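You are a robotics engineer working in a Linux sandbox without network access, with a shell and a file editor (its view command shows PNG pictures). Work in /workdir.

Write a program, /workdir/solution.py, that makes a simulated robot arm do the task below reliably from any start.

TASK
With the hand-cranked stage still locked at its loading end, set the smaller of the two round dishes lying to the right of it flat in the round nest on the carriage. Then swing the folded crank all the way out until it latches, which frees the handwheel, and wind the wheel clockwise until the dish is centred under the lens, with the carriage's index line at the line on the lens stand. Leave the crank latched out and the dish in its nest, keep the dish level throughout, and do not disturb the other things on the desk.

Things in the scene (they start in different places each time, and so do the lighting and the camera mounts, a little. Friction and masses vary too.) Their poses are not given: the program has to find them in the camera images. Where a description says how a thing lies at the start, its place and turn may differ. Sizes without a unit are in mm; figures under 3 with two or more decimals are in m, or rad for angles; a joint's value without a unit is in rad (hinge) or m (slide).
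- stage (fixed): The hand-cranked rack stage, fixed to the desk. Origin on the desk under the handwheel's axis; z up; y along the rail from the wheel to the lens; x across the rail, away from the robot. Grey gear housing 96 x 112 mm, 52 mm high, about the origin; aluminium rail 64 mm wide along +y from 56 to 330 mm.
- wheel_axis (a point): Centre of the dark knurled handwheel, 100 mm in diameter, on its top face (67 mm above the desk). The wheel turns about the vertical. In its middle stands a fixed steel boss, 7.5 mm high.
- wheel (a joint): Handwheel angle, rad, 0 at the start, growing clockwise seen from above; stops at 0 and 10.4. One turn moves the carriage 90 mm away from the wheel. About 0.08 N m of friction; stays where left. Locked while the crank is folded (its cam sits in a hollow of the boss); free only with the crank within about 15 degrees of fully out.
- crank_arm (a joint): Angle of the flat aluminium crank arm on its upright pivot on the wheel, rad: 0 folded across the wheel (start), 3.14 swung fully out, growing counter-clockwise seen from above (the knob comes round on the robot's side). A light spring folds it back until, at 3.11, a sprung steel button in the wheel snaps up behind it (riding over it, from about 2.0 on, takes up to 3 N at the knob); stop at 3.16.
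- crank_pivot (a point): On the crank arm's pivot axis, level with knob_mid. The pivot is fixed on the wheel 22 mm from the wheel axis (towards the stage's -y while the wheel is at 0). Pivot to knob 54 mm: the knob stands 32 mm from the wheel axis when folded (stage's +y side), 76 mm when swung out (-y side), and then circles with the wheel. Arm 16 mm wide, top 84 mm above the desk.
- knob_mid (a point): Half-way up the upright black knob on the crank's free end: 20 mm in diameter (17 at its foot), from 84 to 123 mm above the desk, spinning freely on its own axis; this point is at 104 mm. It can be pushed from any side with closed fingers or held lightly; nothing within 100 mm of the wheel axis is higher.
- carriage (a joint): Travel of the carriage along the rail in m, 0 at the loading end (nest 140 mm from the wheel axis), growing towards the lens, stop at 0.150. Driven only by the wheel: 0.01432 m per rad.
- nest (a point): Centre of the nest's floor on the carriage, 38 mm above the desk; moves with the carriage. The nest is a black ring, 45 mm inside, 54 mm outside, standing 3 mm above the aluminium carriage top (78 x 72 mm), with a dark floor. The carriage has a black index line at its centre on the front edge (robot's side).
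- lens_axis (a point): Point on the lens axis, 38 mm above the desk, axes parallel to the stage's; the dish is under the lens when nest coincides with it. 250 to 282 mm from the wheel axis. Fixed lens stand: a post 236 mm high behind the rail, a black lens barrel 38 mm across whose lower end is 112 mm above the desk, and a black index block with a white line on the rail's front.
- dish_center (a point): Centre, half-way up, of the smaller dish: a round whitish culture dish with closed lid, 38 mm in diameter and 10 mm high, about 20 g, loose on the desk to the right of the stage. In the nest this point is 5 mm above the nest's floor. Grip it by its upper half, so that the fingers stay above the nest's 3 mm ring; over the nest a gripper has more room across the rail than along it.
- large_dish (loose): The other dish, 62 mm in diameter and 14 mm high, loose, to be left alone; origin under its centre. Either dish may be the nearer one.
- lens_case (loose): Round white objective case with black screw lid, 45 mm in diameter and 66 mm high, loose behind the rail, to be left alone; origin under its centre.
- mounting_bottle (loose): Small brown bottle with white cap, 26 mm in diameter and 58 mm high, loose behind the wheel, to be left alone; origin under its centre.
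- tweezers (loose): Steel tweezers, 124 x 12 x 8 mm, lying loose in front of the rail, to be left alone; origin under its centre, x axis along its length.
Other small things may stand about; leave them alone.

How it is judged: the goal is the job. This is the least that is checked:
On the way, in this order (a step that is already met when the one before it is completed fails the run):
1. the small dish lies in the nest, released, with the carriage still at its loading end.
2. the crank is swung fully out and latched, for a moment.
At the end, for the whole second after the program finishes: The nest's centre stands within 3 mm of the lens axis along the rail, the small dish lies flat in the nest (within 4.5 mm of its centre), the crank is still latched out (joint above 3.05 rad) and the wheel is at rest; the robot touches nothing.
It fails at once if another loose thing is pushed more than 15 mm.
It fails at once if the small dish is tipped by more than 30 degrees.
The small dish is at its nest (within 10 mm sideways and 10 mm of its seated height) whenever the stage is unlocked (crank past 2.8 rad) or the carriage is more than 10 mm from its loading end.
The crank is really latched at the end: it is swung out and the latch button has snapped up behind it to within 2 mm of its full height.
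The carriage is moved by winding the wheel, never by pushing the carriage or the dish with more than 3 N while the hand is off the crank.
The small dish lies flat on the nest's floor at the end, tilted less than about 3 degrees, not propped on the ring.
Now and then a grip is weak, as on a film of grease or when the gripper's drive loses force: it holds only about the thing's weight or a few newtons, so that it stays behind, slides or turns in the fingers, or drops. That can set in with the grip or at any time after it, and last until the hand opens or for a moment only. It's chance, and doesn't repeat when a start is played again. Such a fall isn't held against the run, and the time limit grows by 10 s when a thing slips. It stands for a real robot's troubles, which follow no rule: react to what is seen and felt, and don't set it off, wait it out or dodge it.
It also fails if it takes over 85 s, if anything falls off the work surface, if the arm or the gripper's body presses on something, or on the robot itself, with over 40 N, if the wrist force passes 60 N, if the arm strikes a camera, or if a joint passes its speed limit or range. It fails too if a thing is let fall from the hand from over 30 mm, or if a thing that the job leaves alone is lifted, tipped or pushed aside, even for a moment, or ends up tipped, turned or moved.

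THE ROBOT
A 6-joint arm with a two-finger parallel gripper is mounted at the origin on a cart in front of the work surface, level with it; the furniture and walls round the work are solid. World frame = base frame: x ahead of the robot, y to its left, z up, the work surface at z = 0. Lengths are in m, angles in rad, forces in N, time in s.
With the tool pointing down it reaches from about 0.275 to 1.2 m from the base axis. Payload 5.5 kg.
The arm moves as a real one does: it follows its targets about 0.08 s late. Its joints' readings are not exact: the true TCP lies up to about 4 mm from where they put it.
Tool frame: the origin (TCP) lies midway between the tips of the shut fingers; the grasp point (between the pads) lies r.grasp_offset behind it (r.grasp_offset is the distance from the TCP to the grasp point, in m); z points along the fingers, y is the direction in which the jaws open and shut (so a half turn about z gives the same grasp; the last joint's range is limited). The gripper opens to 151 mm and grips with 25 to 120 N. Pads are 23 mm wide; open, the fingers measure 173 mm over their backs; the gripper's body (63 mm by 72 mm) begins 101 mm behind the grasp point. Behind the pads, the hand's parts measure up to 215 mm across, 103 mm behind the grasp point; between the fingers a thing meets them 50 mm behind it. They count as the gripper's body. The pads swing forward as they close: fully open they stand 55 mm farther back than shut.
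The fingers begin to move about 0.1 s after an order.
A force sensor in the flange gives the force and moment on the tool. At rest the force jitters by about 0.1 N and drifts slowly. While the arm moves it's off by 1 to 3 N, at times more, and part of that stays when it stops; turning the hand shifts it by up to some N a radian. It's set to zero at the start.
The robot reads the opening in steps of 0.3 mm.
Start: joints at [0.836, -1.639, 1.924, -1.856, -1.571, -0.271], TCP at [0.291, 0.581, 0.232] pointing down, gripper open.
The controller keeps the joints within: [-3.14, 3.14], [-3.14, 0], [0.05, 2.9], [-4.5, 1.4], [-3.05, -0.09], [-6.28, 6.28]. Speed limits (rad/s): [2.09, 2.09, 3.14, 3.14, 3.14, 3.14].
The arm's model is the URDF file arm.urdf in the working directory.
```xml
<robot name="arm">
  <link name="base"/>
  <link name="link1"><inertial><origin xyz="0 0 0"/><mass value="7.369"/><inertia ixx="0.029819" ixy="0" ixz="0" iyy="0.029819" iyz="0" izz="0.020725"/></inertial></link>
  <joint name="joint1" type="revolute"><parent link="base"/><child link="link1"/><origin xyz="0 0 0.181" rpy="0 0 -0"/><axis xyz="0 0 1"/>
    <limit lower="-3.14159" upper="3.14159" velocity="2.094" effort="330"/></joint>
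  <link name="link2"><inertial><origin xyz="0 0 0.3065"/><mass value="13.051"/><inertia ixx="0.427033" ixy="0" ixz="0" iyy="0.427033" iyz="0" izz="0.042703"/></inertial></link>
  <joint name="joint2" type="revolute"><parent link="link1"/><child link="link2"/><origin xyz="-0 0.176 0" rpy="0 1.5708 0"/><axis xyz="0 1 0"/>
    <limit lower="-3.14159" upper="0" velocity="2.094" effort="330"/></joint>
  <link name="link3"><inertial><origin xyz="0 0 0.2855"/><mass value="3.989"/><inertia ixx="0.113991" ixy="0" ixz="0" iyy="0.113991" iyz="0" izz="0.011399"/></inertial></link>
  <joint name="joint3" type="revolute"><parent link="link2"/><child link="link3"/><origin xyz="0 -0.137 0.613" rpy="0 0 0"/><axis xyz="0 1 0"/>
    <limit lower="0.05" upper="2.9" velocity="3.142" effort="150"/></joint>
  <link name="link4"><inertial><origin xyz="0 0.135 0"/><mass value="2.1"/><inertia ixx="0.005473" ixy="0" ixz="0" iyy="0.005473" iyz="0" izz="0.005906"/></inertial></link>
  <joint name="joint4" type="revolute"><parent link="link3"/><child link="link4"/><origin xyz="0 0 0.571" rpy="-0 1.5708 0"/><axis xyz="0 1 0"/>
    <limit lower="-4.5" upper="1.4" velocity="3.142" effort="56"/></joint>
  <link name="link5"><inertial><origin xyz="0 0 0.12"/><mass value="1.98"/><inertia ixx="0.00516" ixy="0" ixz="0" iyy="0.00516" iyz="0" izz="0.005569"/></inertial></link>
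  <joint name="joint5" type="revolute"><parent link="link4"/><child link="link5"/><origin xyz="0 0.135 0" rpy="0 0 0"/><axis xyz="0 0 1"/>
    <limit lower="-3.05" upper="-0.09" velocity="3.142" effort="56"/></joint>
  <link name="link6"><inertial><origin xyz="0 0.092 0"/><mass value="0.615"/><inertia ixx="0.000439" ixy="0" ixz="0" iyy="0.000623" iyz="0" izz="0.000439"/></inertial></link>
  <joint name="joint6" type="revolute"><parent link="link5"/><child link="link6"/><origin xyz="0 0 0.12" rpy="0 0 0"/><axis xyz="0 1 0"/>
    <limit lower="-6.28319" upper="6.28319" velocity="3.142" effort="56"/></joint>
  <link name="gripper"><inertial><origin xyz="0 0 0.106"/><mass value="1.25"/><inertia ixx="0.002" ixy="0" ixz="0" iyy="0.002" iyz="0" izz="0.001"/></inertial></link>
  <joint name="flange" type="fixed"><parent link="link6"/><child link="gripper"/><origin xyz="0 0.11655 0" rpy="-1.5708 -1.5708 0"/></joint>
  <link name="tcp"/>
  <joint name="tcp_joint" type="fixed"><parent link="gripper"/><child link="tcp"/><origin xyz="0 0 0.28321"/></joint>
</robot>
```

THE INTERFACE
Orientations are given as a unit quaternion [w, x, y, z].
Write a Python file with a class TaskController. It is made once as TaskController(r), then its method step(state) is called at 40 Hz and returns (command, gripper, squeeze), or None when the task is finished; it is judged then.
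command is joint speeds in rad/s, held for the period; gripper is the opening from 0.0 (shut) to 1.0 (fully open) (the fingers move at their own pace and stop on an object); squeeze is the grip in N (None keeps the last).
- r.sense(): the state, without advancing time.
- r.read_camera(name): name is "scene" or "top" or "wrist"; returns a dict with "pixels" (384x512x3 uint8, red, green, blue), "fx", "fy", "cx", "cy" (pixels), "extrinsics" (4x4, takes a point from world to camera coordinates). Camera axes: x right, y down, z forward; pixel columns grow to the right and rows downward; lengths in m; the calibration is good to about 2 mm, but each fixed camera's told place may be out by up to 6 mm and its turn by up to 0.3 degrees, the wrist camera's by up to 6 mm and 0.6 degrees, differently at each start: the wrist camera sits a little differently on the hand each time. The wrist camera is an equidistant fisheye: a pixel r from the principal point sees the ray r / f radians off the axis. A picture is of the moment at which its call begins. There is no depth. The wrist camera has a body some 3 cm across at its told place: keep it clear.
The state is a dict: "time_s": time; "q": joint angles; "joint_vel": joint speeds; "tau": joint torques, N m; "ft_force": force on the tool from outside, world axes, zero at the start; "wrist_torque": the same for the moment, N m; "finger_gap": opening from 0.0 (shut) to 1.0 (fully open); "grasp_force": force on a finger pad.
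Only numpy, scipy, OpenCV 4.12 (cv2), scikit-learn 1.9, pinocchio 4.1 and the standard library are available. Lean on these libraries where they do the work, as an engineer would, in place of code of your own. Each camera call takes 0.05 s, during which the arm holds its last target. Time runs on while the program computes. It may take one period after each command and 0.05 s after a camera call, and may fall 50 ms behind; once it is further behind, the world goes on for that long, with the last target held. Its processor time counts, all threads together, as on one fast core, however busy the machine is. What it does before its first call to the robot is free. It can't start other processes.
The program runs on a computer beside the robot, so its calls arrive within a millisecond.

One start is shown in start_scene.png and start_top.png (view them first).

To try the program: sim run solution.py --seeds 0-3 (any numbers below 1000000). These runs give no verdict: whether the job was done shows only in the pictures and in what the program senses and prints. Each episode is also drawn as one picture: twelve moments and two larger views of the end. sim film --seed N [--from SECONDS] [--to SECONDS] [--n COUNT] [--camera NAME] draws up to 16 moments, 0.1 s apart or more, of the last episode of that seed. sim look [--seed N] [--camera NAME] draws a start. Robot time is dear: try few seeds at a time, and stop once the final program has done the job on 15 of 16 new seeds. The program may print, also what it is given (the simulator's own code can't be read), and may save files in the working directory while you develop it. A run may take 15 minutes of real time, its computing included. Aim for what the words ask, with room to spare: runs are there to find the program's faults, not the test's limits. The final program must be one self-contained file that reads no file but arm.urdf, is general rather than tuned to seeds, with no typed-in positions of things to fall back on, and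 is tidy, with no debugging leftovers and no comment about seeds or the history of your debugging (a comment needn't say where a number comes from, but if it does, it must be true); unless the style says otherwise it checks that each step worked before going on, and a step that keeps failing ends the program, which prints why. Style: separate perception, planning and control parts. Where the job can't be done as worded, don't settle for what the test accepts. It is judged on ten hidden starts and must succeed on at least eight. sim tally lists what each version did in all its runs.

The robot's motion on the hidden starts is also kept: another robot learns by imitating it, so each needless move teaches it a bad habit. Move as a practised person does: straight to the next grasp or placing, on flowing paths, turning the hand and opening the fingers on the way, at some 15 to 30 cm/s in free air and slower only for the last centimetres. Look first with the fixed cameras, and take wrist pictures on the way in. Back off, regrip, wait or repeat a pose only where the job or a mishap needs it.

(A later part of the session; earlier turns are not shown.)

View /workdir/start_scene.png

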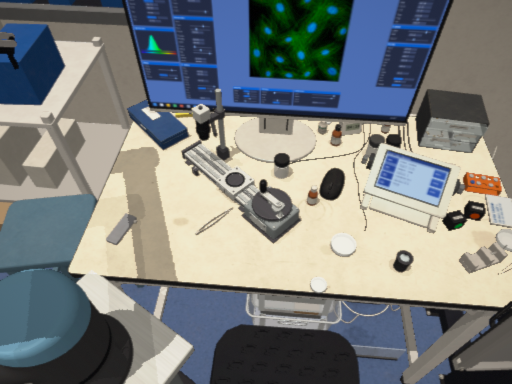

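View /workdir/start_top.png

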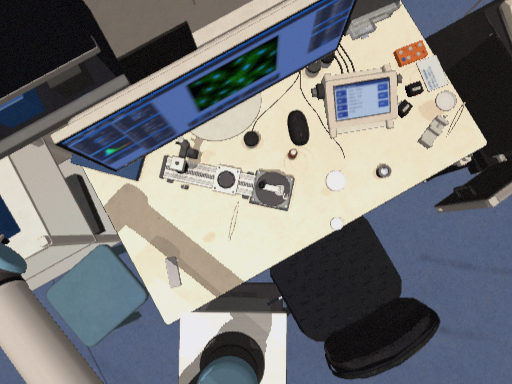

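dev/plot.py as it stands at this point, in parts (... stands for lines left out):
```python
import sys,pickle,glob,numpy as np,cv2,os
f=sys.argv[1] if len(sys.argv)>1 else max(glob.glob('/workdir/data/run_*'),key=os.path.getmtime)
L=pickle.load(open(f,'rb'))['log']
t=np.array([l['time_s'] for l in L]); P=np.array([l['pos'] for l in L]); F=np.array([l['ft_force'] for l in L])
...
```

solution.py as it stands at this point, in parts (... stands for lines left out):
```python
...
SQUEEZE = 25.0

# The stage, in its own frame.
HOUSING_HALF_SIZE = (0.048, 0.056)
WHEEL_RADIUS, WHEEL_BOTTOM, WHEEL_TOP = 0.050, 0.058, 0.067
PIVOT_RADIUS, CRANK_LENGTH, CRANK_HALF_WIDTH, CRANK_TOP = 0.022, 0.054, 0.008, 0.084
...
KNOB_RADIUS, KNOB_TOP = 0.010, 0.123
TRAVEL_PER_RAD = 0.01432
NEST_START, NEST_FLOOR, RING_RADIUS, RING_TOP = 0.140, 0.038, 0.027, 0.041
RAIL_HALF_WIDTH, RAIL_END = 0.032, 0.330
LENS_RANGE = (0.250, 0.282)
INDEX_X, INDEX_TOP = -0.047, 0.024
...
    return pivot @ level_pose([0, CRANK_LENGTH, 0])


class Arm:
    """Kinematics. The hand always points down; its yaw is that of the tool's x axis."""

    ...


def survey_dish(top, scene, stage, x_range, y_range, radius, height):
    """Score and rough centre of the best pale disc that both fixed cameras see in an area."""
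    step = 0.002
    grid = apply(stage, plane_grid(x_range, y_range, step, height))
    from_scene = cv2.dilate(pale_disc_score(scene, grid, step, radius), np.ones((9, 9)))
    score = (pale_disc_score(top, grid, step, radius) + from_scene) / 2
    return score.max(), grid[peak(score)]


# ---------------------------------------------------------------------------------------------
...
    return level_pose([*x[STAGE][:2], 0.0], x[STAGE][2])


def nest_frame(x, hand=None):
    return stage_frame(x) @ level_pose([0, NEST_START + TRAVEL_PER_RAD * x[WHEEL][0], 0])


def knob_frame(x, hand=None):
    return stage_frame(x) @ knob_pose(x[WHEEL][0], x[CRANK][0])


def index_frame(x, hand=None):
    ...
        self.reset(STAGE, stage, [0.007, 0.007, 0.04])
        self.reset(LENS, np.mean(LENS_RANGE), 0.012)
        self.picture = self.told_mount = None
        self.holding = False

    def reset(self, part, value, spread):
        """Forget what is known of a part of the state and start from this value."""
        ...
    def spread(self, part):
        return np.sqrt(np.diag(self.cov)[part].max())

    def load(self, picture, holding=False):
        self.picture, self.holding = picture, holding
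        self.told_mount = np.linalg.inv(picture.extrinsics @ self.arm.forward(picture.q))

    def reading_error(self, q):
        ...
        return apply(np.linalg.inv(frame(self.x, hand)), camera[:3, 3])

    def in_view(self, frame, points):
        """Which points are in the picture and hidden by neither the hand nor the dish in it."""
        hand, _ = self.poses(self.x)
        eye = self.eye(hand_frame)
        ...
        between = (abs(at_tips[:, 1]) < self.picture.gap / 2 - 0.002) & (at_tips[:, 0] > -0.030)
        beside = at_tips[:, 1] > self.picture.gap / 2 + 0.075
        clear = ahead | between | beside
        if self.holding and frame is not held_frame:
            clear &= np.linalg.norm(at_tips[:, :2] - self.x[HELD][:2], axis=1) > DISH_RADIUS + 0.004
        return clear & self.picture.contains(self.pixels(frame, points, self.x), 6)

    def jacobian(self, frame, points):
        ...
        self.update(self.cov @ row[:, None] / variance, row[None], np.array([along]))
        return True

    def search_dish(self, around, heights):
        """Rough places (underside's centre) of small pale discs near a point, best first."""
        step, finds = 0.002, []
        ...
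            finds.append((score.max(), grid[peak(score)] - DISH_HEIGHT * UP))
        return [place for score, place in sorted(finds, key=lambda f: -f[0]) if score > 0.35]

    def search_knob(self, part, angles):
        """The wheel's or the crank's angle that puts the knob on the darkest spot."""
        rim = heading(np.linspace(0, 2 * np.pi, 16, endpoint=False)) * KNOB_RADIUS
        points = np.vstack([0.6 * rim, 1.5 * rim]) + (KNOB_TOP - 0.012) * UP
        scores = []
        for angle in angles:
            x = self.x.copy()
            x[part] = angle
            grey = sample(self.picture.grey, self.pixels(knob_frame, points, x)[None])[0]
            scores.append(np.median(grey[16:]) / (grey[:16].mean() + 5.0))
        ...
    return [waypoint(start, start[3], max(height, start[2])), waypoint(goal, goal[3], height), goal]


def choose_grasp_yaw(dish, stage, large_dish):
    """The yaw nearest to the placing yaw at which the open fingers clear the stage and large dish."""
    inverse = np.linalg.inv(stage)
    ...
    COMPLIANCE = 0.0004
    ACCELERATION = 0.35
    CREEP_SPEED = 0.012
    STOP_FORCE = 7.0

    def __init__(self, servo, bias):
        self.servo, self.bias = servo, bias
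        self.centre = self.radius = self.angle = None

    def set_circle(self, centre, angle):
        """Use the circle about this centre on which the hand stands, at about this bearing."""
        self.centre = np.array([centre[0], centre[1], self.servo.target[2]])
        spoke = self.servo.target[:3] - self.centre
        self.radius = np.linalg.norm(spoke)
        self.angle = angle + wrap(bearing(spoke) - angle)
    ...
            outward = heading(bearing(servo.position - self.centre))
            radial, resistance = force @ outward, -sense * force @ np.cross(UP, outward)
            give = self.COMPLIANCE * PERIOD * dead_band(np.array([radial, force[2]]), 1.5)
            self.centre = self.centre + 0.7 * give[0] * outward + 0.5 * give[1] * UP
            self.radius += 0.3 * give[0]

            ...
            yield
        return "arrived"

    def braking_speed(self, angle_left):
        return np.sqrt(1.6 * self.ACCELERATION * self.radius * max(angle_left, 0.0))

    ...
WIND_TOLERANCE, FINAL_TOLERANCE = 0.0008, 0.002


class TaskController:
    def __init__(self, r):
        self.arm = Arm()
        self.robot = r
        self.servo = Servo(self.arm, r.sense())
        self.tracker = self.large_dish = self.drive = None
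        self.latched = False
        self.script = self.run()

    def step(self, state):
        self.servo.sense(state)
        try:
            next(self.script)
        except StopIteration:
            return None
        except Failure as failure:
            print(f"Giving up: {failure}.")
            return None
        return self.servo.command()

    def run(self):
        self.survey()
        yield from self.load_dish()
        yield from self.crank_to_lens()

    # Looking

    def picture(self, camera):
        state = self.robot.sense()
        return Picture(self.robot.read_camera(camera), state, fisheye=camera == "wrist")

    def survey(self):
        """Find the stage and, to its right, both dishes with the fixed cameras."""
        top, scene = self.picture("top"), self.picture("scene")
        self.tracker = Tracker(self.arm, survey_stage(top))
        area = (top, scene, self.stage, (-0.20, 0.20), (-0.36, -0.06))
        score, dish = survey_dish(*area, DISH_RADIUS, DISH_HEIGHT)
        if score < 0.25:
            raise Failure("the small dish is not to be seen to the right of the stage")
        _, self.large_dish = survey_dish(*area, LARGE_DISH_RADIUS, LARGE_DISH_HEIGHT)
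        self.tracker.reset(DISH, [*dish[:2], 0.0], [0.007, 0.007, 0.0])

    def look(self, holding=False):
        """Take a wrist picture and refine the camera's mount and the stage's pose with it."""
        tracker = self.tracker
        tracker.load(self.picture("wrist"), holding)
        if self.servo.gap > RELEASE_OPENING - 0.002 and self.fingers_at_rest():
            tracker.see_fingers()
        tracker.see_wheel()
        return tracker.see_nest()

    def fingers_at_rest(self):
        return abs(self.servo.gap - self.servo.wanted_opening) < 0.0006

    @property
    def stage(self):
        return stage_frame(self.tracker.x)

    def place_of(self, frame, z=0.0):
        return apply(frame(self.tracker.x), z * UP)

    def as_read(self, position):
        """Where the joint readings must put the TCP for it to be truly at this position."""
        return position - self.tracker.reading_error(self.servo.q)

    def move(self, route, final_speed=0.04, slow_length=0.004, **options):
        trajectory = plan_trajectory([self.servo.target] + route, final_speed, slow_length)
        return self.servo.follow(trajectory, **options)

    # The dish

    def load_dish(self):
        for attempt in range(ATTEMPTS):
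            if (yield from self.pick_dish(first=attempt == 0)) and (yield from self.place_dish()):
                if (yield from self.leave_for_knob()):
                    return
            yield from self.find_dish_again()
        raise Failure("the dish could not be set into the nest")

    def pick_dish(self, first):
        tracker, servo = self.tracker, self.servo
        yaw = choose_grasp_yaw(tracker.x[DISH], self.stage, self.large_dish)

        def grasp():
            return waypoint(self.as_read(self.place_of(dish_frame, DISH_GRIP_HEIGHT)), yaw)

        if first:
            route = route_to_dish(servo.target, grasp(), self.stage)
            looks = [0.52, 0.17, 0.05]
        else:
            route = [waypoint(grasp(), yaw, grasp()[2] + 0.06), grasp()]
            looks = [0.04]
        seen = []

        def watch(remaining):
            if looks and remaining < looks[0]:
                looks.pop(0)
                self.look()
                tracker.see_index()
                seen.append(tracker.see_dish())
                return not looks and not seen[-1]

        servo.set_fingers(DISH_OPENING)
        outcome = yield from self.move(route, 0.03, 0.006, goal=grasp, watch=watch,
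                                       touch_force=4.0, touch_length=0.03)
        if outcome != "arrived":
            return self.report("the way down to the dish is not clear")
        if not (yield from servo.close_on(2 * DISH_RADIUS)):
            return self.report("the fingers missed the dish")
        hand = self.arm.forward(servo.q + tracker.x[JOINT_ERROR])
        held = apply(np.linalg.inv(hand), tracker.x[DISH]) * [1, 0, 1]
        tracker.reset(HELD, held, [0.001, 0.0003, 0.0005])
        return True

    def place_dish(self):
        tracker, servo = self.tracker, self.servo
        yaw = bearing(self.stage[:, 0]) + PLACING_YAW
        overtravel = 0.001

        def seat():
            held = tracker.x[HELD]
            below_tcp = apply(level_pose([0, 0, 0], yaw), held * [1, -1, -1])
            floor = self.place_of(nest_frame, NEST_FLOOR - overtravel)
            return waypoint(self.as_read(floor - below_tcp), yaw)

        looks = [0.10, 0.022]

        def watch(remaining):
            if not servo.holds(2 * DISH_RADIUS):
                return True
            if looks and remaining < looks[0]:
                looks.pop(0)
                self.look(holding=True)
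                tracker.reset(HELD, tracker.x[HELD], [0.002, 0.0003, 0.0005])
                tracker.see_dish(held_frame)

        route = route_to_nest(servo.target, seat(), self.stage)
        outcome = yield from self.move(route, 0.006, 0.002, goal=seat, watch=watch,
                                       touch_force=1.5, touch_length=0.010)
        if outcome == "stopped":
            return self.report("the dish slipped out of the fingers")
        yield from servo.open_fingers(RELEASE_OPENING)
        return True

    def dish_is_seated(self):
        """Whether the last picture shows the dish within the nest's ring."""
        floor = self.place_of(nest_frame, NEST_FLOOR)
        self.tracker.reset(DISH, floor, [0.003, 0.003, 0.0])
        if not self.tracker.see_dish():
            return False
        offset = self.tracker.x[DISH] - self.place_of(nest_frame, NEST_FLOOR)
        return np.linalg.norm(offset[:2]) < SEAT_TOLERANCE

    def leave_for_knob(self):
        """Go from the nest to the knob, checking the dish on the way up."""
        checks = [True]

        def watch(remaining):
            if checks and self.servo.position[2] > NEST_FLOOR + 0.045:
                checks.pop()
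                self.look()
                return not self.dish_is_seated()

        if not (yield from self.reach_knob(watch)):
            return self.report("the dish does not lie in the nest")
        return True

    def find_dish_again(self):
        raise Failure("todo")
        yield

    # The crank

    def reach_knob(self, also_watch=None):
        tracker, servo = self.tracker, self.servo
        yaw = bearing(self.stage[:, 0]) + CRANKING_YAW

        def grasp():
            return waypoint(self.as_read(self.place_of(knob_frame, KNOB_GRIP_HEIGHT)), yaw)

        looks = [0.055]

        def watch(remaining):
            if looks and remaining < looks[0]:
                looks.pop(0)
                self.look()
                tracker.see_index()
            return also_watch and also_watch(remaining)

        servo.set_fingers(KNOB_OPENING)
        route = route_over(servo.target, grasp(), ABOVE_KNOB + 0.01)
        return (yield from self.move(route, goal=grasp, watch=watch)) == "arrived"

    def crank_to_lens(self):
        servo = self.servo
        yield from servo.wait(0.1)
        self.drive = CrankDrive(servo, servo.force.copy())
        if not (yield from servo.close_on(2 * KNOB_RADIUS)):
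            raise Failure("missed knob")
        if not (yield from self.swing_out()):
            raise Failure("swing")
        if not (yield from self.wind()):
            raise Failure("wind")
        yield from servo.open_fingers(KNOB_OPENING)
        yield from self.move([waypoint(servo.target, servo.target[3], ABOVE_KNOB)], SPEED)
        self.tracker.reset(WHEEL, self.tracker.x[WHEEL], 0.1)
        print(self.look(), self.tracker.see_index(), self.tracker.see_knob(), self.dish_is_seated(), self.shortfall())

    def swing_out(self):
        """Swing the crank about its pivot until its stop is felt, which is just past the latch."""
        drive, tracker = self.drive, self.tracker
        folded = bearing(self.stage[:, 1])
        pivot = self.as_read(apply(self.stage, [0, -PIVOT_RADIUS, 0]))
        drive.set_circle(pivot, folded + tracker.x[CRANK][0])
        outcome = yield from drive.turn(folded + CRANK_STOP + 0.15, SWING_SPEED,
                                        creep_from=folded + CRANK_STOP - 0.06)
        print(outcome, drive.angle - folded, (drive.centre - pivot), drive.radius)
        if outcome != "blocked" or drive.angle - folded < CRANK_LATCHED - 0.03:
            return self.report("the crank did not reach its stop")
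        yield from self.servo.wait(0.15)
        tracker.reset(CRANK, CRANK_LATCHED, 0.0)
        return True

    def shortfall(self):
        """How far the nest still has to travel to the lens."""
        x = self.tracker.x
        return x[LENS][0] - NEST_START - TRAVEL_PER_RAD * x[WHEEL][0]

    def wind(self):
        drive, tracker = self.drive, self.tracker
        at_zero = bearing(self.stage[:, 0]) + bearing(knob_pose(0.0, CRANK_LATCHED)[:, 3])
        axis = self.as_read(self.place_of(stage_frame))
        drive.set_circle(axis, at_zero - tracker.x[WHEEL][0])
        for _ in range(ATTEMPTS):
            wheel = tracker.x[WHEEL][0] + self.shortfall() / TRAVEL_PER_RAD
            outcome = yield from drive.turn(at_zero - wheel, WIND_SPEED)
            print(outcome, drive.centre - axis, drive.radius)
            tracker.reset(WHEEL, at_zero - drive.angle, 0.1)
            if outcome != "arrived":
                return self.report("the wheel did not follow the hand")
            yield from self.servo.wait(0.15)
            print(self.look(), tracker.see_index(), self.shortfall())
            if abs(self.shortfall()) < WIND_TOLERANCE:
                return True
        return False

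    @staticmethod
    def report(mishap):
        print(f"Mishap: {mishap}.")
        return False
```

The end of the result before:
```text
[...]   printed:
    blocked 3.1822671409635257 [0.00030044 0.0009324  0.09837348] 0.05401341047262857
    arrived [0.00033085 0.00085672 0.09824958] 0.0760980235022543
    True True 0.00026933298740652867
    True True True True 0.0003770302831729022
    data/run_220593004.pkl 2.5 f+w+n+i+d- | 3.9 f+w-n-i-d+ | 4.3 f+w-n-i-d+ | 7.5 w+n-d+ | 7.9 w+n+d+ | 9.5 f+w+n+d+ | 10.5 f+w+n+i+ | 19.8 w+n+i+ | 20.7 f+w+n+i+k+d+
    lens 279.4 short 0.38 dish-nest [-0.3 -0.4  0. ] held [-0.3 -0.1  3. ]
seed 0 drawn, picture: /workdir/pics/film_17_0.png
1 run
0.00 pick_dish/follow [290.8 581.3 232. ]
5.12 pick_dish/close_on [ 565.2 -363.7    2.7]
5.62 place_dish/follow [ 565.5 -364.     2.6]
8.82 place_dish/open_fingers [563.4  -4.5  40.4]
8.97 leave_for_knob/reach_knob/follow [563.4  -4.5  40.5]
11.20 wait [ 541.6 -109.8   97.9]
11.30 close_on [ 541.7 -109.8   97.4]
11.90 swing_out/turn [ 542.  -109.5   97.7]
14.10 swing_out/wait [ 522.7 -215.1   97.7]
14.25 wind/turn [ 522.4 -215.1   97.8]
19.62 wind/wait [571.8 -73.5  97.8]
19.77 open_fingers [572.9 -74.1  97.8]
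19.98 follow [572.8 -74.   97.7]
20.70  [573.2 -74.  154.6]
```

View /workdir/pics/film_17_0.png

View /workdir/pics/plot.png

```bash
cd /workdir; cat > dev/pics.py <<'E'
import sys,pickle,glob,numpy as np,cv2,os
f=sys.argv[1] if len(sys.argv)>1 else max(glob.glob('/workdir/data/run_*'),key=os.path.getmtime)
P=pickle.load(open(f,'rb'))['pics'][2:]
if len(sys.argv)>2: P=eval('P[%s]'%sys.argv[2])
ims=[]
for p in P:
    im=p['pixels'][...,::-1].copy(); cv2.putText(im,'%.1f '%p['state']['time_s']+' '.join(p['seen']),(5,15),0,0.45,(0,0,255)); ims.append(im)
n=3 if len(ims)<10 else 4
while len(ims)%n: ims.append(ims[0]*0)
cv2.imwrite('/workdir/pics/m.png',np.vstack([np.hstack(ims[i:i+n]) for i in range(0,len(ims),n)]))
E
python3 dev/pics.py
```

View /workdir/pics/m.png

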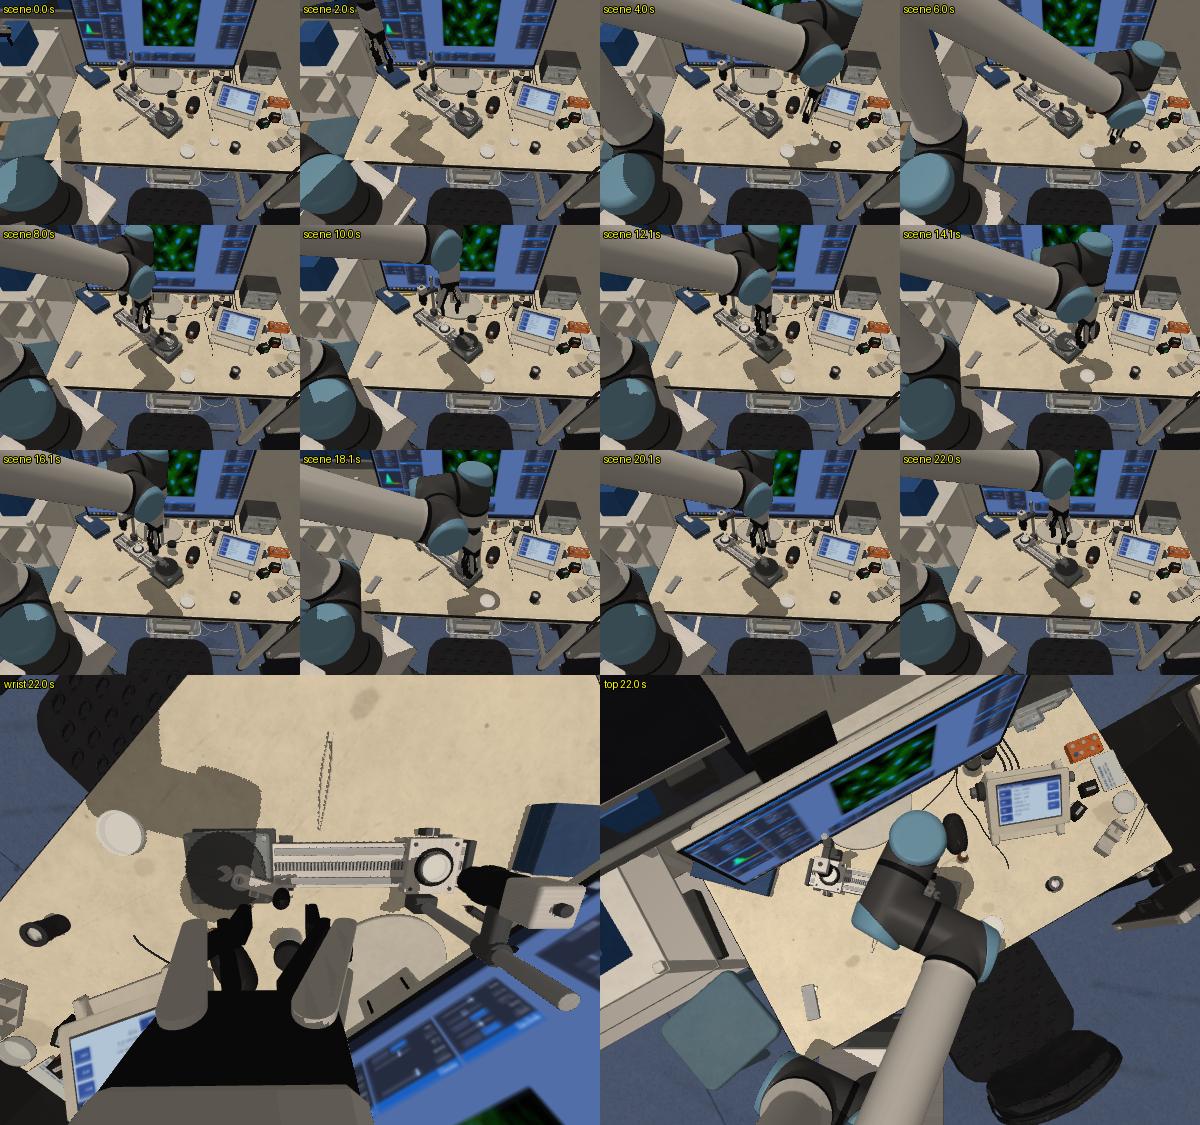

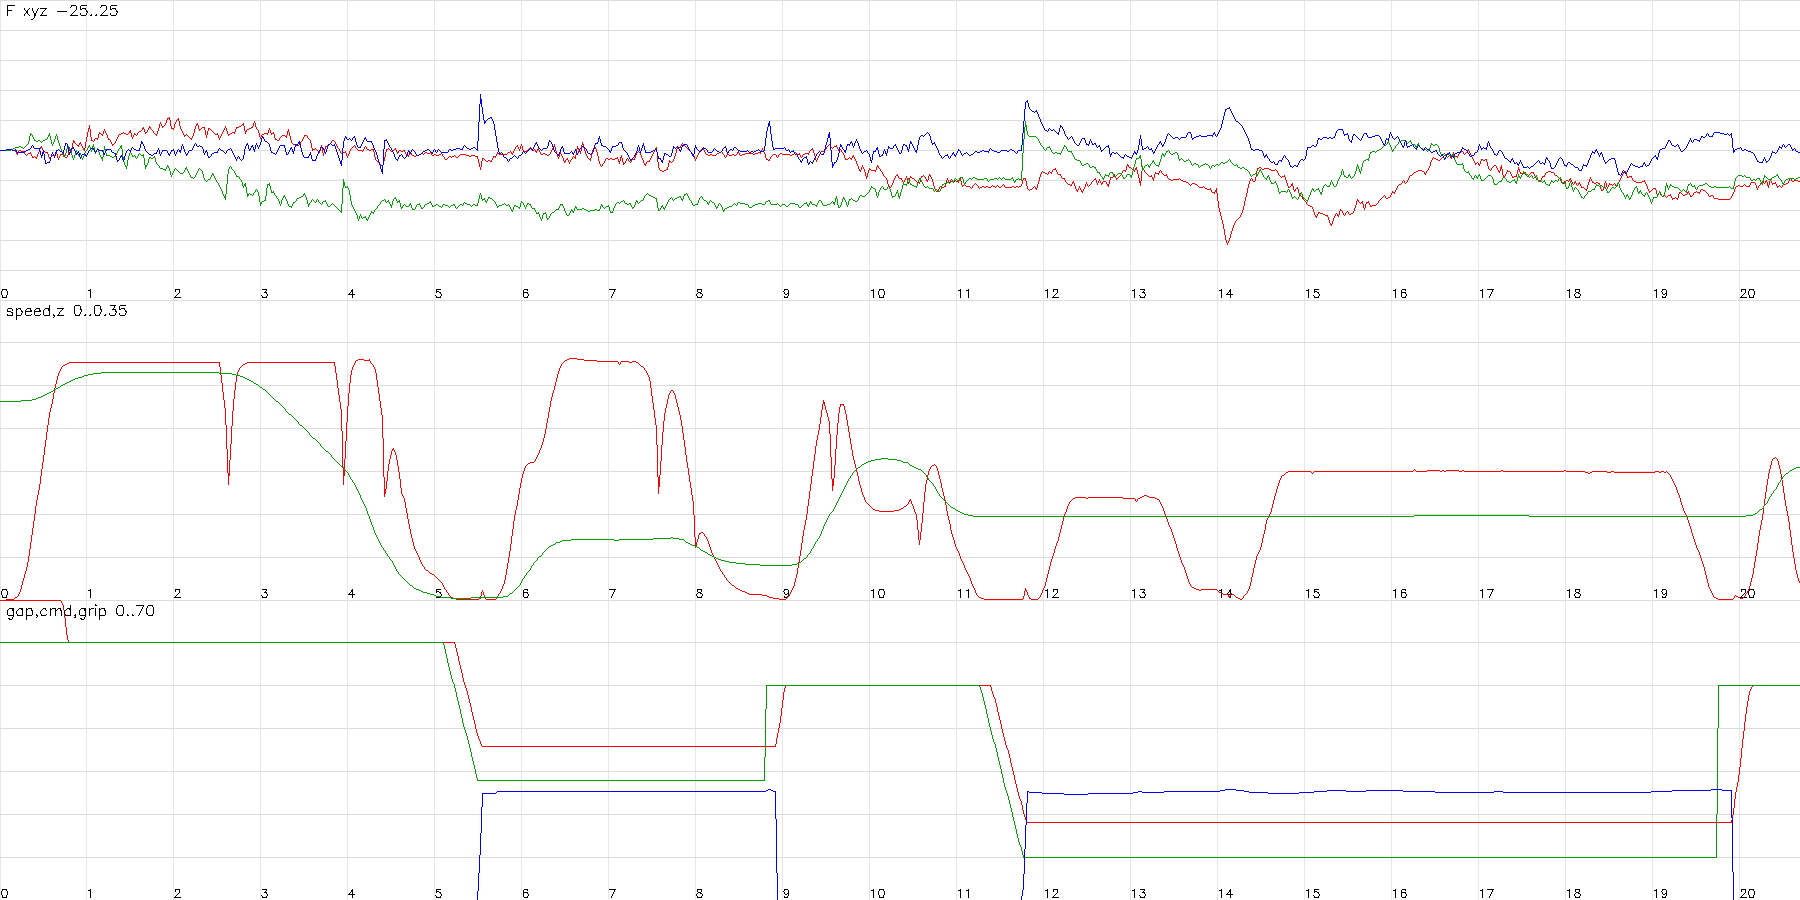

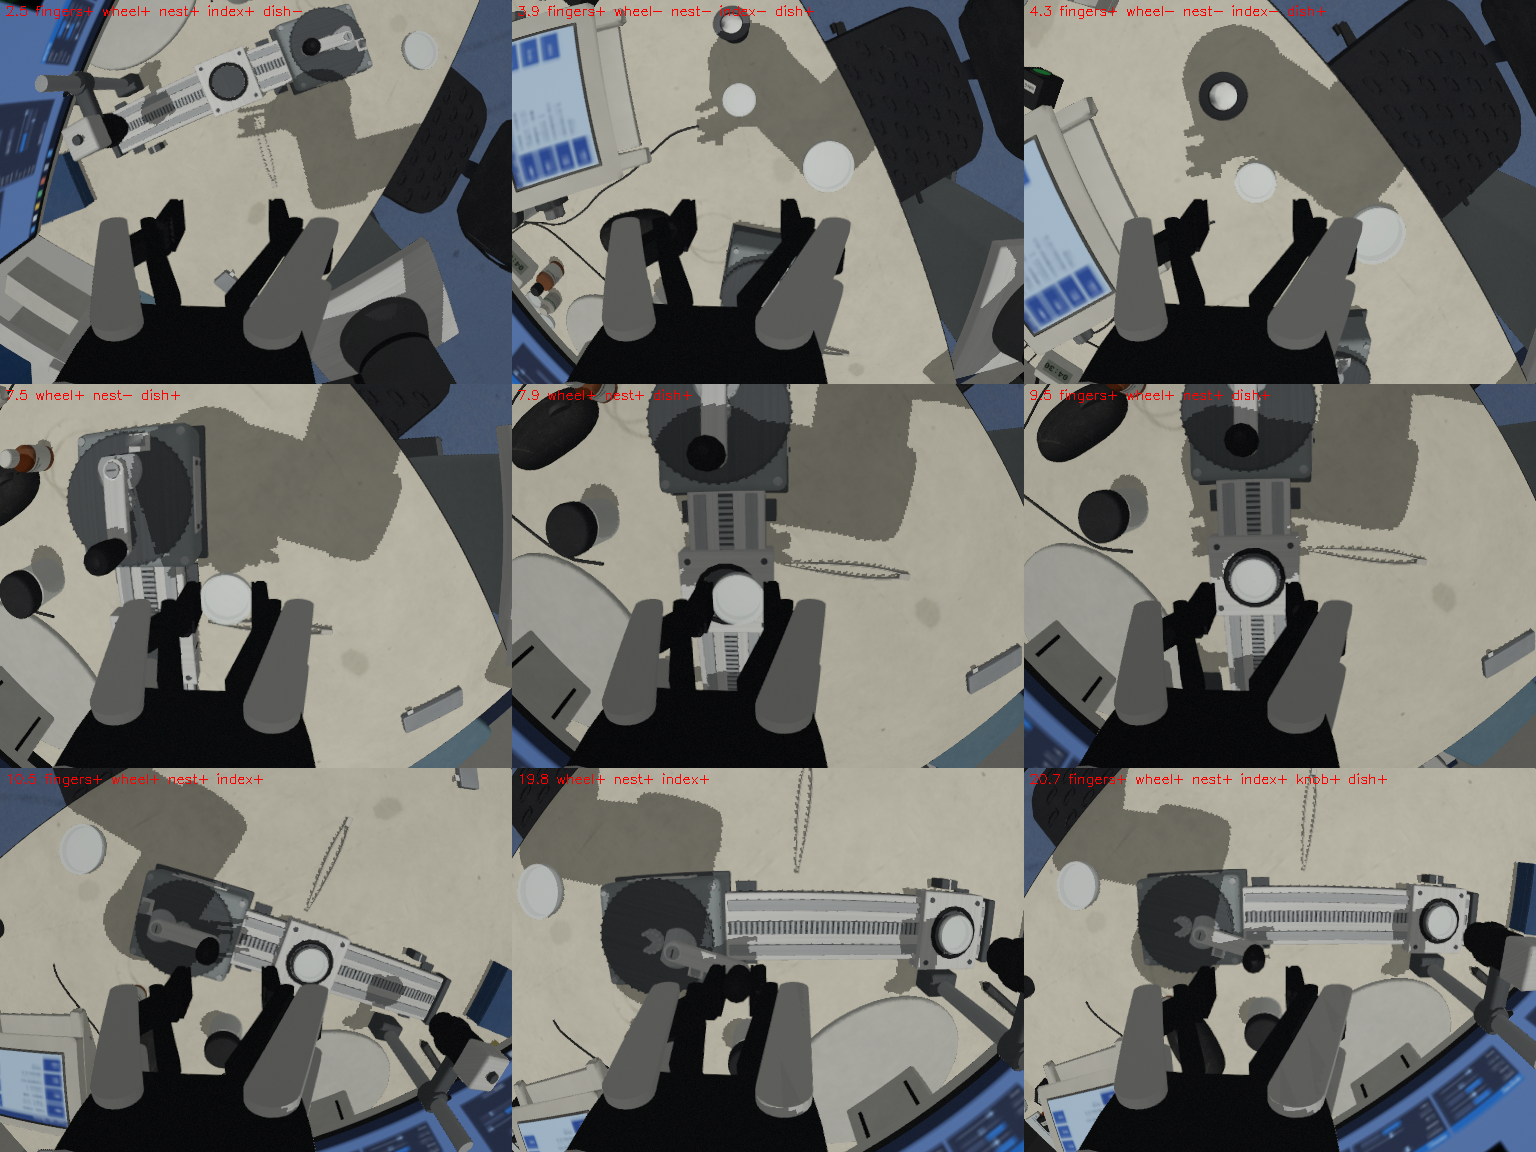

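```bash
cd /workdir; python3 - <<'E'
s=open('solution.py').read()
def rep(a,b,n=1):
    global s
    assert s.count(a)>=1,a
    s=s.replace(a,b)
rep("HOUSING_HALF_SIZE = (0.048, 0.056)","HOUSING_HALF_SIZE, HOUSING_TOP = (0.048, 0.056), 0.052")
rep("RAIL_HALF_WIDTH, RAIL_END = 0.032, 0.330","RAIL_HALF_WIDTH, RAIL_END, RAIL_TOP = 0.032, 0.330, 0.022\nCARRIAGE_HALF_SIZE = (0.039, 0.036)")
rep('''class Arm:''','''def support_height(points):
    """Height of the surface under points in the stage's frame, the carriage at its loading end."""
    x, y = abs(points[..., 0]), points[..., 1]
    return np.select(
        [np.hypot(x, y) < WHEEL_RADIUS,
         (x < HOUSING_HALF_SIZE[0]) & (abs(y) < HOUSING_HALF_SIZE[1]),
         (x < CARRIAGE_HALF_SIZE[0]) & (abs(y - NEST_START) < CARRIAGE_HALF_SIZE[1]),
         (x < RAIL_HALF_WIDTH) & (y > 0) & (y < RAIL_END)],
        [WHEEL_TOP, HOUSING_TOP, NEST_FLOOR, RAIL_TOP], 0.0)


class Arm:''')
# occlusion by the dish
rep("        self.holding = False\n","        self.dish_frame = dish_frame\n")
rep("        self.picture, self.holding = picture, holding\n","        self.picture = picture\n        self.dish_frame = held_frame if holding else dish_frame\n")
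rep("neither the hand nor the dish in it.","neither the hand nor the dish.")
rep('''        if self.holding and frame is not held_frame:
            clear &= np.linalg.norm(at_tips[:, :2] - self.x[HELD][:2], axis=1) > DISH_RADIUS + 0.004
''','''        if frame is nest_frame:
            lid = apply(np.linalg.inv(hand) @ self.dish_frame(self.x, hand), DISH_HEIGHT * UP)
            at_lid = eye + rays * (lid[2] - eye[2]) / rays[:, 2:]
            clear &= np.linalg.norm(at_lid - lid, axis=1) > DISH_RADIUS + 0.003
''')
rep("        self.dish_frame = dish_frame\n","        self.dish_frame = None\n")
rep("self.dish_frame = held_frame if holding else dish_frame","self.dish_frame = dish")
rep("def load(self, picture, holding=False):\n",'def load(self, picture, dish):\n        """Take in a wrist picture; dish is the frame in which the dish is thought to lie."""\n')
a=s.index("    def search_dish("); b=s.index("    def search_knob(")
s=s[:a]+'''    def search_dish(self, around):
        """Rough place of the best small pale disc lying on the desk or stage near a point, if any."""
        step, stage = 0.002, stage_frame(self.x)
        self.picture.extrinsics = np.linalg.inv(self.poses(self.x)[1])
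        grid = plane_grid((-0.16, 0.16), (-0.16, 0.16), step) + around * [1, 1, 0]
        support = support_height(apply(np.linalg.inv(stage), grid))
        best_score, best_place = 0.35, None
        for height in np.unique(support):
            lids = grid + (height + DISH_HEIGHT) * UP
            score = pale_disc_score(self.picture, lids, step, DISH_RADIUS) * (support == height)
            if score.max() > best_score:
                best_score, best_place = score.max(), grid[peak(score)] + height * UP
        return best_place

'''+s[b:]
rep('''    def search_knob(self, part, angles):
        """The wheel's or the crank's angle that puts the knob on the darkest spot."""
''','''    def search_crank(self):
        """The crank angle that puts the knob on the darkest spot."""
        angles = np.linspace(0, CRANK_STOP, 80)
''')
rep("x[part] = angle","x[CRANK] = angle")
rep('''def nest_frame(x, hand=None):
    return stage_frame(x) @ level_pose([0, NEST_START + TRAVEL_PER_RAD * x[WHEEL][0], 0])
''','''def nest_frame(x, hand=None):
    return stage_frame(x) @ level_pose([0, NEST_START + TRAVEL_PER_RAD * x[WHEEL][0], 0])


def seat_frame(x, hand=None):
    return nest_frame(x) @ level_pose(NEST_FLOOR * UP)
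''')
a=s.index("class TaskController")
s=s[:a]+'''class TaskController:
    def __init__(self, r):
        self.arm = Arm()
        self.robot = r
        self.servo = Servo(self.arm, r.sense())
        self.start = self.servo.target
        self.tracker = self.large_dish = None
        self.latched = False
        self.script = self.run()

    def step(self, state):
        self.servo.sense(state)
        try:
            next(self.script)
        except StopIteration:
            return None
        except Failure as failure:
            print(f"Giving up: {failure}.")
            return None
        return self.servo.command()

    def run(self):
        self.survey()
        yield from self.load_dish()
        yield from self.crank_to_lens()
        print("Done: the dish is under the lens and the crank is latched.")

    # Shared helpers

    def picture(self, camera):
        state = self.robot.sense()
        return Picture(self.robot.read_camera(camera), state, fisheye=camera == "wrist")

    def survey(self):
        """Find the stage and, to its right, both dishes with the fixed cameras."""
        top, scene = self.picture("top"), self.picture("scene")
        self.tracker = Tracker(self.arm, survey_stage(top))
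        area = (top, scene, self.stage, (-0.20, 0.20), (-0.36, -0.06))
        dish = survey_dish(*area, DISH_RADIUS, DISH_HEIGHT)
        self.large_dish = survey_dish(*area, LARGE_DISH_RADIUS, LARGE_DISH_HEIGHT)
        self.tracker.reset(DISH, dish * [1, 1, 0], [0.007, 0.007, 0.0])

    def look(self, dish=dish_frame):
        """Take a wrist picture and refine the calibration with it; returns whether it shows the nest."""
        tracker, servo = self.tracker, self.servo
        tracker.load(self.picture("wrist"), dish)
        if servo.gap > 0.045 and abs(servo.gap - servo.wanted_opening) < 0.0006:
            tracker.see_fingers()
        nest_seen = tracker.see_nest()
        tracker.see_wheel()
        return nest_seen

    @property
    def stage(self):
        return stage_frame(self.tracker.x)

    def place_of(self, frame, z=0.0):
        return apply(frame(self.tracker.x), z * UP)

    def as_read(self, position):
        """Where the joint readings must put the TCP for it to be truly at this position."""
        return position - self.tracker.reading_error(self.servo.q)

    def move(self, route, final_speed=SPEED, slow_length=0.0, **options):
        trajectory = plan_trajectory([self.servo.target] + route, final_speed, slow_length)
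        return self.servo.follow(trajectory, **options)

    def rise_to(self, height):
        target = self.servo.target
        if target[2] < height - 0.005:
            yield from self.move([waypoint(target, target[3], height)])

    @staticmethod
    def mishap(what):
        print(f"Mishap: {what}.")
        return False

    # The dish

    def load_dish(self):
        """Put the dish into the nest; ends with the open hand round the knob."""
        for attempt in range(ATTEMPTS):
            if attempt > 0:
                yield from self.find_dish_again()
            placed = self.dish_offset() < SEAT_TOLERANCE or (
                (yield from self.pick_dish(from_start=attempt == 0)) and (yield from self.place_dish()))
            if placed and (yield from self.leave_for_knob()):
                return
        raise Failure("the dish could not be set into the nest")

    def pick_dish(self, from_start):
        tracker, servo = self.tracker, self.servo
        yaw = choose_grasp_yaw(tracker.x[DISH], self.stage, self.large_dish)

        def grasp():
            return waypoint(self.as_read(self.place_of(dish_frame, DISH_GRIP_HEIGHT)), yaw)

        if from_start:
            route, looks = route_to_dish(servo.target, grasp(), self.stage), [0.52, 0.17, 0.05]
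        else:
            height = travel_height(servo.target, grasp(), self.stage)
            route, looks = route_over(servo.target, grasp(), height), [0.035]

        def watch(remaining):
            if looks and remaining < looks[0]:
                looks.pop(0)
                self.look()
                tracker.see_index()
                return not tracker.see_dish() and not looks

        servo.set_fingers(DISH_OPENING)
        outcome = yield from self.move(route, 0.03, 0.006, goal=grasp, watch=watch,
                                       touch_force=4.0, touch_length=0.03)
        if outcome == "stopped":
            return self.mishap("the dish is not where it was expected")
        if outcome == "touched" and servo.position[2] > grasp()[2] + 0.003:
            return self.mishap("the fingers met something above the dish")
        if not (yield from servo.close_on(2 * DISH_RADIUS)):
            return self.mishap("the fingers did not get hold of the dish")
        hand = self.arm.forward(servo.q + tracker.x[JOINT_ERROR])
        held = apply(np.linalg.inv(hand), tracker.x[DISH]) * [1, 0, 1]
        tracker.reset(HELD, held, [0.002, 0.0003, 0.0005])
        return True

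    def place_dish(self):
        tracker, servo = self.tracker, self.servo
        yaw = bearing(self.stage[:, 0]) + PLACING_YAW
        overtravel = 0.001

        def seat():
            from_tcp = apply(level_pose([0, 0, 0], yaw), tracker.x[HELD] * [1, -1, -1])
            return waypoint(self.as_read(self.place_of(seat_frame, -overtravel) - from_tcp), yaw)

        looks = [0.028]

        def watch(remaining):
            if not servo.holds(2 * DISH_RADIUS):
                return True
            if looks and remaining < looks[0]:
                looks.pop()
                self.look(held_frame)
                tracker.see_dish(held_frame)

        route = route_to_nest(servo.target, seat(), self.stage)
        outcome = yield from self.move(route, 0.007, 0.004, goal=seat, watch=watch,
                                       touch_force=1.5, touch_length=0.010)
        if outcome == "stopped":
            return self.mishap("the dish slipped out of the fingers")
        yield from servo.open_fingers(RELEASE_OPENING)
        return True

    def dish_offset(self):
        return np.linalg.norm((self.tracker.x[DISH] - self.place_of(seat_frame))[:2])

    def dish_is_seated(self):
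        """Whether the last picture shows the dish within the nest's ring."""
        self.tracker.reset(DISH, self.place_of(seat_frame), [0.003, 0.003, 0.0])
        return self.tracker.see_dish() and self.dish_offset() < SEAT_TOLERANCE

    def leave_for_knob(self):
        """Go from the nest to the knob, checking the dish on the way up."""
        heights = [NEST_FLOOR + 0.040]

        def dish_astray():
            if heights and self.servo.position[2] > heights[0]:
                heights.pop()
                self.look(seat_frame)
                return not self.dish_is_seated()

        if not (yield from self.reach_knob(dish_astray)):
            return self.mishap("the dish does not lie in the nest")
        return True

    def find_dish_again(self):
        """Look for the dish from where the hand is, then from higher up, then with the fixed cameras."""
        tracker, servo = self.tracker, self.servo
        lost_at = servo.position
        yield from servo.open_fingers(DISH_OPENING)
        under_hand = support_height(apply(np.linalg.inv(self.stage), lost_at))
        for height in (under_hand + 0.06, ABOVE_LENS_STAND):
            yield from self.rise_to(height)
            yield from servo.wait(0.3)
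            self.look(held_frame)
            place = tracker.search_dish(lost_at)
            if place is not None:
                tracker.reset(DISH, place, [0.003, 0.003, 0.002 if place[2] > 0 else 0.0])
                if tracker.see_dish():
                    return
        yield from self.move([waypoint(self.start, self.start[3], ABOVE_LENS_STAND)])
        place = survey_dish(self.picture("top"), self.picture("scene"), self.stage,
                            (-0.30, 0.20), (-0.36, 0.40), DISH_RADIUS, DISH_HEIGHT)
        tracker.reset(DISH, place * [1, 1, 0], [0.007, 0.007, 0.0])

    # The crank

    def crank_to_lens(self):
        servo = self.servo
        for attempt in range(ATTEMPTS):
            if attempt > 0:
                yield from self.find_knob_again()
                yield from self.reach_knob()
            yield from servo.wait(0.1)
            drive = CrankDrive(servo)
            wound = ((yield from self.grip_knob())
                     and (self.latched or (yield from self.swing_out(drive)))
                     and (yield from self.wind(drive)))
            yield from servo.open_fingers(KNOB_OPENING)
            yield from self.rise_to(ABOVE_KNOB)
            if wound and self.job_is_done():
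                return
        raise Failure("the carriage could not be wound to the lens")

    def knob_grasp(self):
        position = self.as_read(self.place_of(knob_frame, KNOB_GRIP_HEIGHT))
        return waypoint(position, bearing(self.stage[:, 0]) + CRANKING_YAW)

    def reach_knob(self, give_up=None):
        looks = [0.055]

        def watch(remaining):
            if give_up and give_up():
                return True
            if looks and remaining < looks[0]:
                looks.pop()
                self.look(seat_frame)
                self.tracker.see_index()

        self.servo.set_fingers(KNOB_OPENING)
        route = route_over(self.servo.target, self.knob_grasp(), ABOVE_KNOB + 0.01)
        return (yield from self.move(route, 0.04, 0.004, goal=self.knob_grasp, watch=watch)) == "arrived"

    def grip_knob(self):
        if not (yield from self.servo.close_on(2 * KNOB_RADIUS)):
            return self.mishap("the fingers did not get hold of the knob")
        return True

    def swing_out(self, drive):
        """Swing the crank about its pivot until its stop is felt, which is just past the latch."""
        folded = bearing(self.stage[:, 1])
        pivot = self.as_read(apply(self.stage, [0, -PIVOT_RADIUS, 0]))
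        drive.set_circle(pivot, folded + self.tracker.x[CRANK][0])
        stop = folded + CRANK_STOP
        outcome = yield from drive.turn(stop + 0.12, SWING_SPEED, creep_from=stop - 0.05)
        if outcome != "blocked" or drive.angle < stop - 0.04:
            return self.mishap("the crank was not felt to reach its stop")
        drive.anchor(stop)
        yield from self.servo.wait(0.1)
        self.tracker.reset(CRANK, CRANK_LATCHED, 0.0)
        self.latched = True
        return True

    def shortfall(self):
        """How far the nest still has to travel to the lens."""
        x = self.tracker.x
        return x[LENS][0] - NEST_START - TRAVEL_PER_RAD * x[WHEEL][0]

    def wind(self, drive):
        """Wind the wheel by the angle that the lens's distance calls for, then trim it by sight."""
        tracker = self.tracker
        at_zero = bearing(self.stage[:, 0]) + bearing(knob_pose(0.0, CRANK_LATCHED)[:, 3])
        drive.set_circle(self.as_read(self.place_of(stage_frame)), at_zero - tracker.x[WHEEL][0])
        turn = at_zero - drive.angle - tracker.x[WHEEL][0]
        for _ in range(ATTEMPTS):
            start, wheel = drive.angle + turn, tracker.x[WHEEL][0]
            outcome = yield from drive.turn(start - self.shortfall() / TRAVEL_PER_RAD, WIND_SPEED)
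            tracker.reset(WHEEL, wheel + start - drive.angle, 0.15)
            if outcome != "arrived":
                return self.mishap("the knob did not follow the hand")
            yield from self.servo.wait(0.1)
            self.look(seat_frame)
            tracker.see_index()
            if abs(self.shortfall()) < WIND_TOLERANCE:
                return True
            turn = 0.0
        return self.mishap("the carriage does not settle at the lens")

    def find_knob_again(self):
        """From above where the knob should be, measure the wheel's and the crank's angles afresh."""
        tracker, servo = self.tracker, self.servo
        if not self.latched:
            tracker.reset(CRANK, 0.0, 0.0)
            above = waypoint(self.knob_grasp(), servo.target[3], ABOVE_KNOB + 0.01)
            yield from self.move([above])
        else:
            tracker.reset(WHEEL, tracker.x[WHEEL], 0.6)
        yield from servo.wait(0.2)
        self.look(seat_frame)
        if not self.latched:
            tracker.reset(CRANK, tracker.search_crank(), 0.05)
        if not tracker.see_knob():
            raise Failure("the crank's knob is not to be seen")

    def job_is_done(self):
        """With the hand clear, check the carriage, the dish and the crank."""
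        tracker = self.tracker
        tracker.reset(WHEEL, tracker.x[WHEEL], 0.15)
        nest_seen = self.look(seat_frame)
        tracker.see_index()
        if not nest_seen or tracker.spread(LENS) > FINAL_TOLERANCE:
            raise Failure("the nest and the lens's index line are not both to be seen")
        if not self.dish_is_seated():
            raise Failure("the dish no longer lies in the nest")
        tracker.reset(CRANK, CRANK_LATCHED, 0.1)
        if not tracker.see_knob() or tracker.x[CRANK][0] < CRANK_LATCHED - 0.15:
            raise Failure("the crank has not stayed latched")
        tracker.reset(CRANK, CRANK_LATCHED, 0.0)
        return abs(self.shortfall()) < FINAL_TOLERANCE or self.mishap("the carriage is off the lens")
'''
rep('''    """Score and rough centre of the best pale disc that both fixed cameras see in an area."""''','''    """Rough centre of the best pale disc that both fixed cameras see in an area round the stage."""''')
rep("    return score.max(), grid[peak(score)]\n",'''    if score.max() < 0.25:
        raise Failure(f"no dish of {2000 * radius:.0f} mm is to be seen")
    return grid[peak(score)]
''')
rep('''def choose_grasp_yaw''','''def travel_height(start, goal, stage):
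    """A height at which the hand clears the stage on the straight way from start to goal."""
    x, y, _ = apply(np.linalg.inv(stage), np.linspace(start[:3], goal[:3], 30)).T
    if np.any((x > -0.09) & (y > 0.18)):
        return ABOVE_LENS_STAND
    if np.any(np.hypot(x, y - 0.02) < 0.085) and np.hypot(np.ptp(x), np.ptp(y)) > 0.02:
        return ABOVE_KNOB
    return goal[2] + 0.05


def choose_grasp_yaw''')
rep('''    def __init__(self, servo, bias):
        self.servo, self.bias = servo, bias
        self.centre = self.radius = self.angle = None
''','''    def __init__(self, servo):
        """To be made with the hand at rest and touching nothing."""
        self.servo, self.bias = servo, servo.force
        self.offset = np.zeros(3)
        self.axis = self.radius = self.angle = None

    @property
    def centre(self):
        """Centre of the hand's circle: the knob's, moved by the offset felt between the two."""
        return self.axis + self.offset
''')
rep('''    def set_circle(self, centre, angle):
        """Use the circle about this centre on which the hand stands, at about this bearing."""
        self.centre = np.array([centre[0], centre[1], self.servo.target[2]])
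''','''    def set_circle(self, axis, angle):
        """Use the circle about this axis on which the hand stands, at about this bearing."""
        self.axis = np.array([axis[0], axis[1], self.servo.target[2] - self.offset[2]])
''')
rep("self.centre = self.centre + 0.7 * give[0] * outward + 0.5 * give[1] * UP","self.offset += 0.7 * give[0] * outward + 0.5 * give[1] * UP")
rep('''    def braking_speed''','''    def anchor(self, angle):
        """The knob is known to stand at this bearing: take up how far it has slid in the fingers."""
        slid = dead_band(self.angle - angle, self.FLEX / self.radius) * self.radius
        self.offset += slid * heading(angle + np.pi / 2)

    def braking_speed''')
rep("    STOP_FORCE = 7.0\n","    STOP_FORCE = 7.0\n    FLEX = 0.001\n")
open('solution.py','w').write(s)
E
rm dev/p[1-5]_*.py; sim run dev/wrap.py --seeds 1-6
```

```text
seed 1: ran (27.11 s, 0.18 s of it while the program computed)
  peaks (forces smoothed over 0.04 s; joint_speed as a share of its limit): {'wrist_N': 12.98, 'joint_speed': 0.44}
  printed:
    Mishap: the dish slipped out of the fingers.
    Mishap: the dish slipped out of the fingers.
    Done: the dish is under the lens and the crank is latched.
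    data/run_220784077.pkl 2.2 f+n+w+i+d+ | 3.5 f+n-w-i-d+ | 4.0 f+n-w-i-d+ | 6.8 f+n-w-d+ | 7.2 f+n-w-i-d+ | 9.9 f+n-w-d+ | 10.3 f+n-w-i-d+ | 13.5 n+w+d+ | 15.1 f+n+w+d+ | 16.2 f+n+w+i+ | 24.8 n+w-i+ | 25.7 f+n+w-i+d+k+
    lens 263.8 short 0.24 dish-nest [-0.2 -0.3  0. ] held [-0.1  0.1  3. ]
seed 2: ran (22.06 s, 0.11 s of it while the program computed)
  peaks (forces smoothed over 0.04 s; joint_speed as a share of its limit): {'wrist_N': 13.74, 'joint_speed': 0.41}
  printed:
    Done: the dish is under the lens and the crank is latched.
    data/run_220772682.pkl 2.5 f+n+w+i+d- | 3.8 f+n-w-i-d+ | 4.3 f+n-w-i-d+ | 7.7 n+w+d+ | 9.5 f+n+w+d+ | 10.5 f+n+w+i+ | 19.4 n+w-i+ | 19.8 n+w-i+ | 20.7 f+n+w-i+d+k+
    lens 273.6 short 0.22 dish-nest [0.1 0.1 0. ] held [-0.6 -0.1  3. ]
seed 3: ran (21.47 s, 0.12 s of it while the program computed)
  peaks (forces smoothed over 0.04 s; joint_speed as a share of its limit): {'wrist_N': 12.39, 'joint_speed': 0.42}
  printed:
    Done: the dish is under the lens and the crank is latched.
    data/run_220763204.pkl 2.5 f+n+w+i+d- | 3.9 f+n-w-i-d+ | 4.4 f+n-w-i-d+ | 7.7 n+w+d+ | 9.5 f+n+w+d+ | 10.6 f+n+w+i+ | 19.2 n+w-i+ | 20.1 f+n+w-i+d+k+
    lens 264.0 short 0.46 dish-nest [-0.5 -0.6  0. ] held [-0.2 -0.   2.9]
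seed 4: ran (20.84 s, 0.07 s of it while the program computed)
  peaks (forces smoothed over 0.04 s; joint_speed as a share of its limit): {'wrist_N': 11.01, 'joint_speed': 0.4}
  printed:
    Done: the dish is under the lens and the crank is latched.
    data/run_220759073.pkl 2.0 f+n+w+i+d+ | 3.4 f+n-w-i-d+ | 3.9 f+n-w-i-d+ | 7.3 n+w+d+ | 9.0 f+n+w+d+ | 10.1 f+n+w+i+ | 18.6 n+w-i+ | 19.5 f-n+w-i+d+k+
    lens 260.7 short 0.45 dish-nest [-0.4 -0.5  0. ] held [-0.4 -0.1  3. ]
seed 5: ran (21.61 s, 0.08 s of it while the program computed)
  peaks (forces smoothed over 0.04 s; joint_speed as a share of its limit): {'wrist_N': 11.2, 'joint_speed': 0.41}
  printed:
    Done: the dish is under the lens and the crank is latched.
    data/run_220797662.pkl 2.4 f+n+w+i+d- | 3.7 f+n-w-i-d+ | 4.2 f+n-w-i-d+ | 7.5 n+w+d+ | 9.3 f+n+w-d+ | 10.3 f+n+w+i+ | 19.3 n+w-i+ | 20.3 f+n+w+i+d+k+
    lens 275.8 short 0.57 dish-nest [-0.7 -0.4  0. ] held [ 0.1 -0.   2.9]
seed 6: ran (21.98 s, 0.11 s of it while the program computed)
  peaks (forces smoothed over 0.04 s; joint_speed as a share of its limit): {'wrist_N': 11.49, 'joint_speed': 0.42}
  printed:
    Done: the dish is under the lens and the crank is latched.
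    data/run_220806915.pkl 2.5 f+n+w+i+d- | 3.8 f+n-w-i-d+ | 4.3 f+n-w-i-d+ | 7.6 n+w+d+ | 9.5 f+n+w-d+ | 10.5 f+n+w+i+ | 19.7 n+w+i+ | 20.6 f+n+w+i+d+k+
    lens 281.1 short 0.48 dish-nest [-0.6 -0.3  0. ] held [ 0.1 -0.2  3. ]
seed 1 drawn, picture: /workdir/pics/film_23_1.png
seed 2 drawn, picture: /workdir/pics/film_23_2.png
seed 3 drawn, picture: /workdir/pics/film_23_3.png
seed 4 drawn, picture: /workdir/pics/film_23_4.png
seed 5 drawn, picture: /workdir/pics/film_23_5.png
seed 6 drawn, picture: /workdir/pics/film_23_6.png
6 run
```

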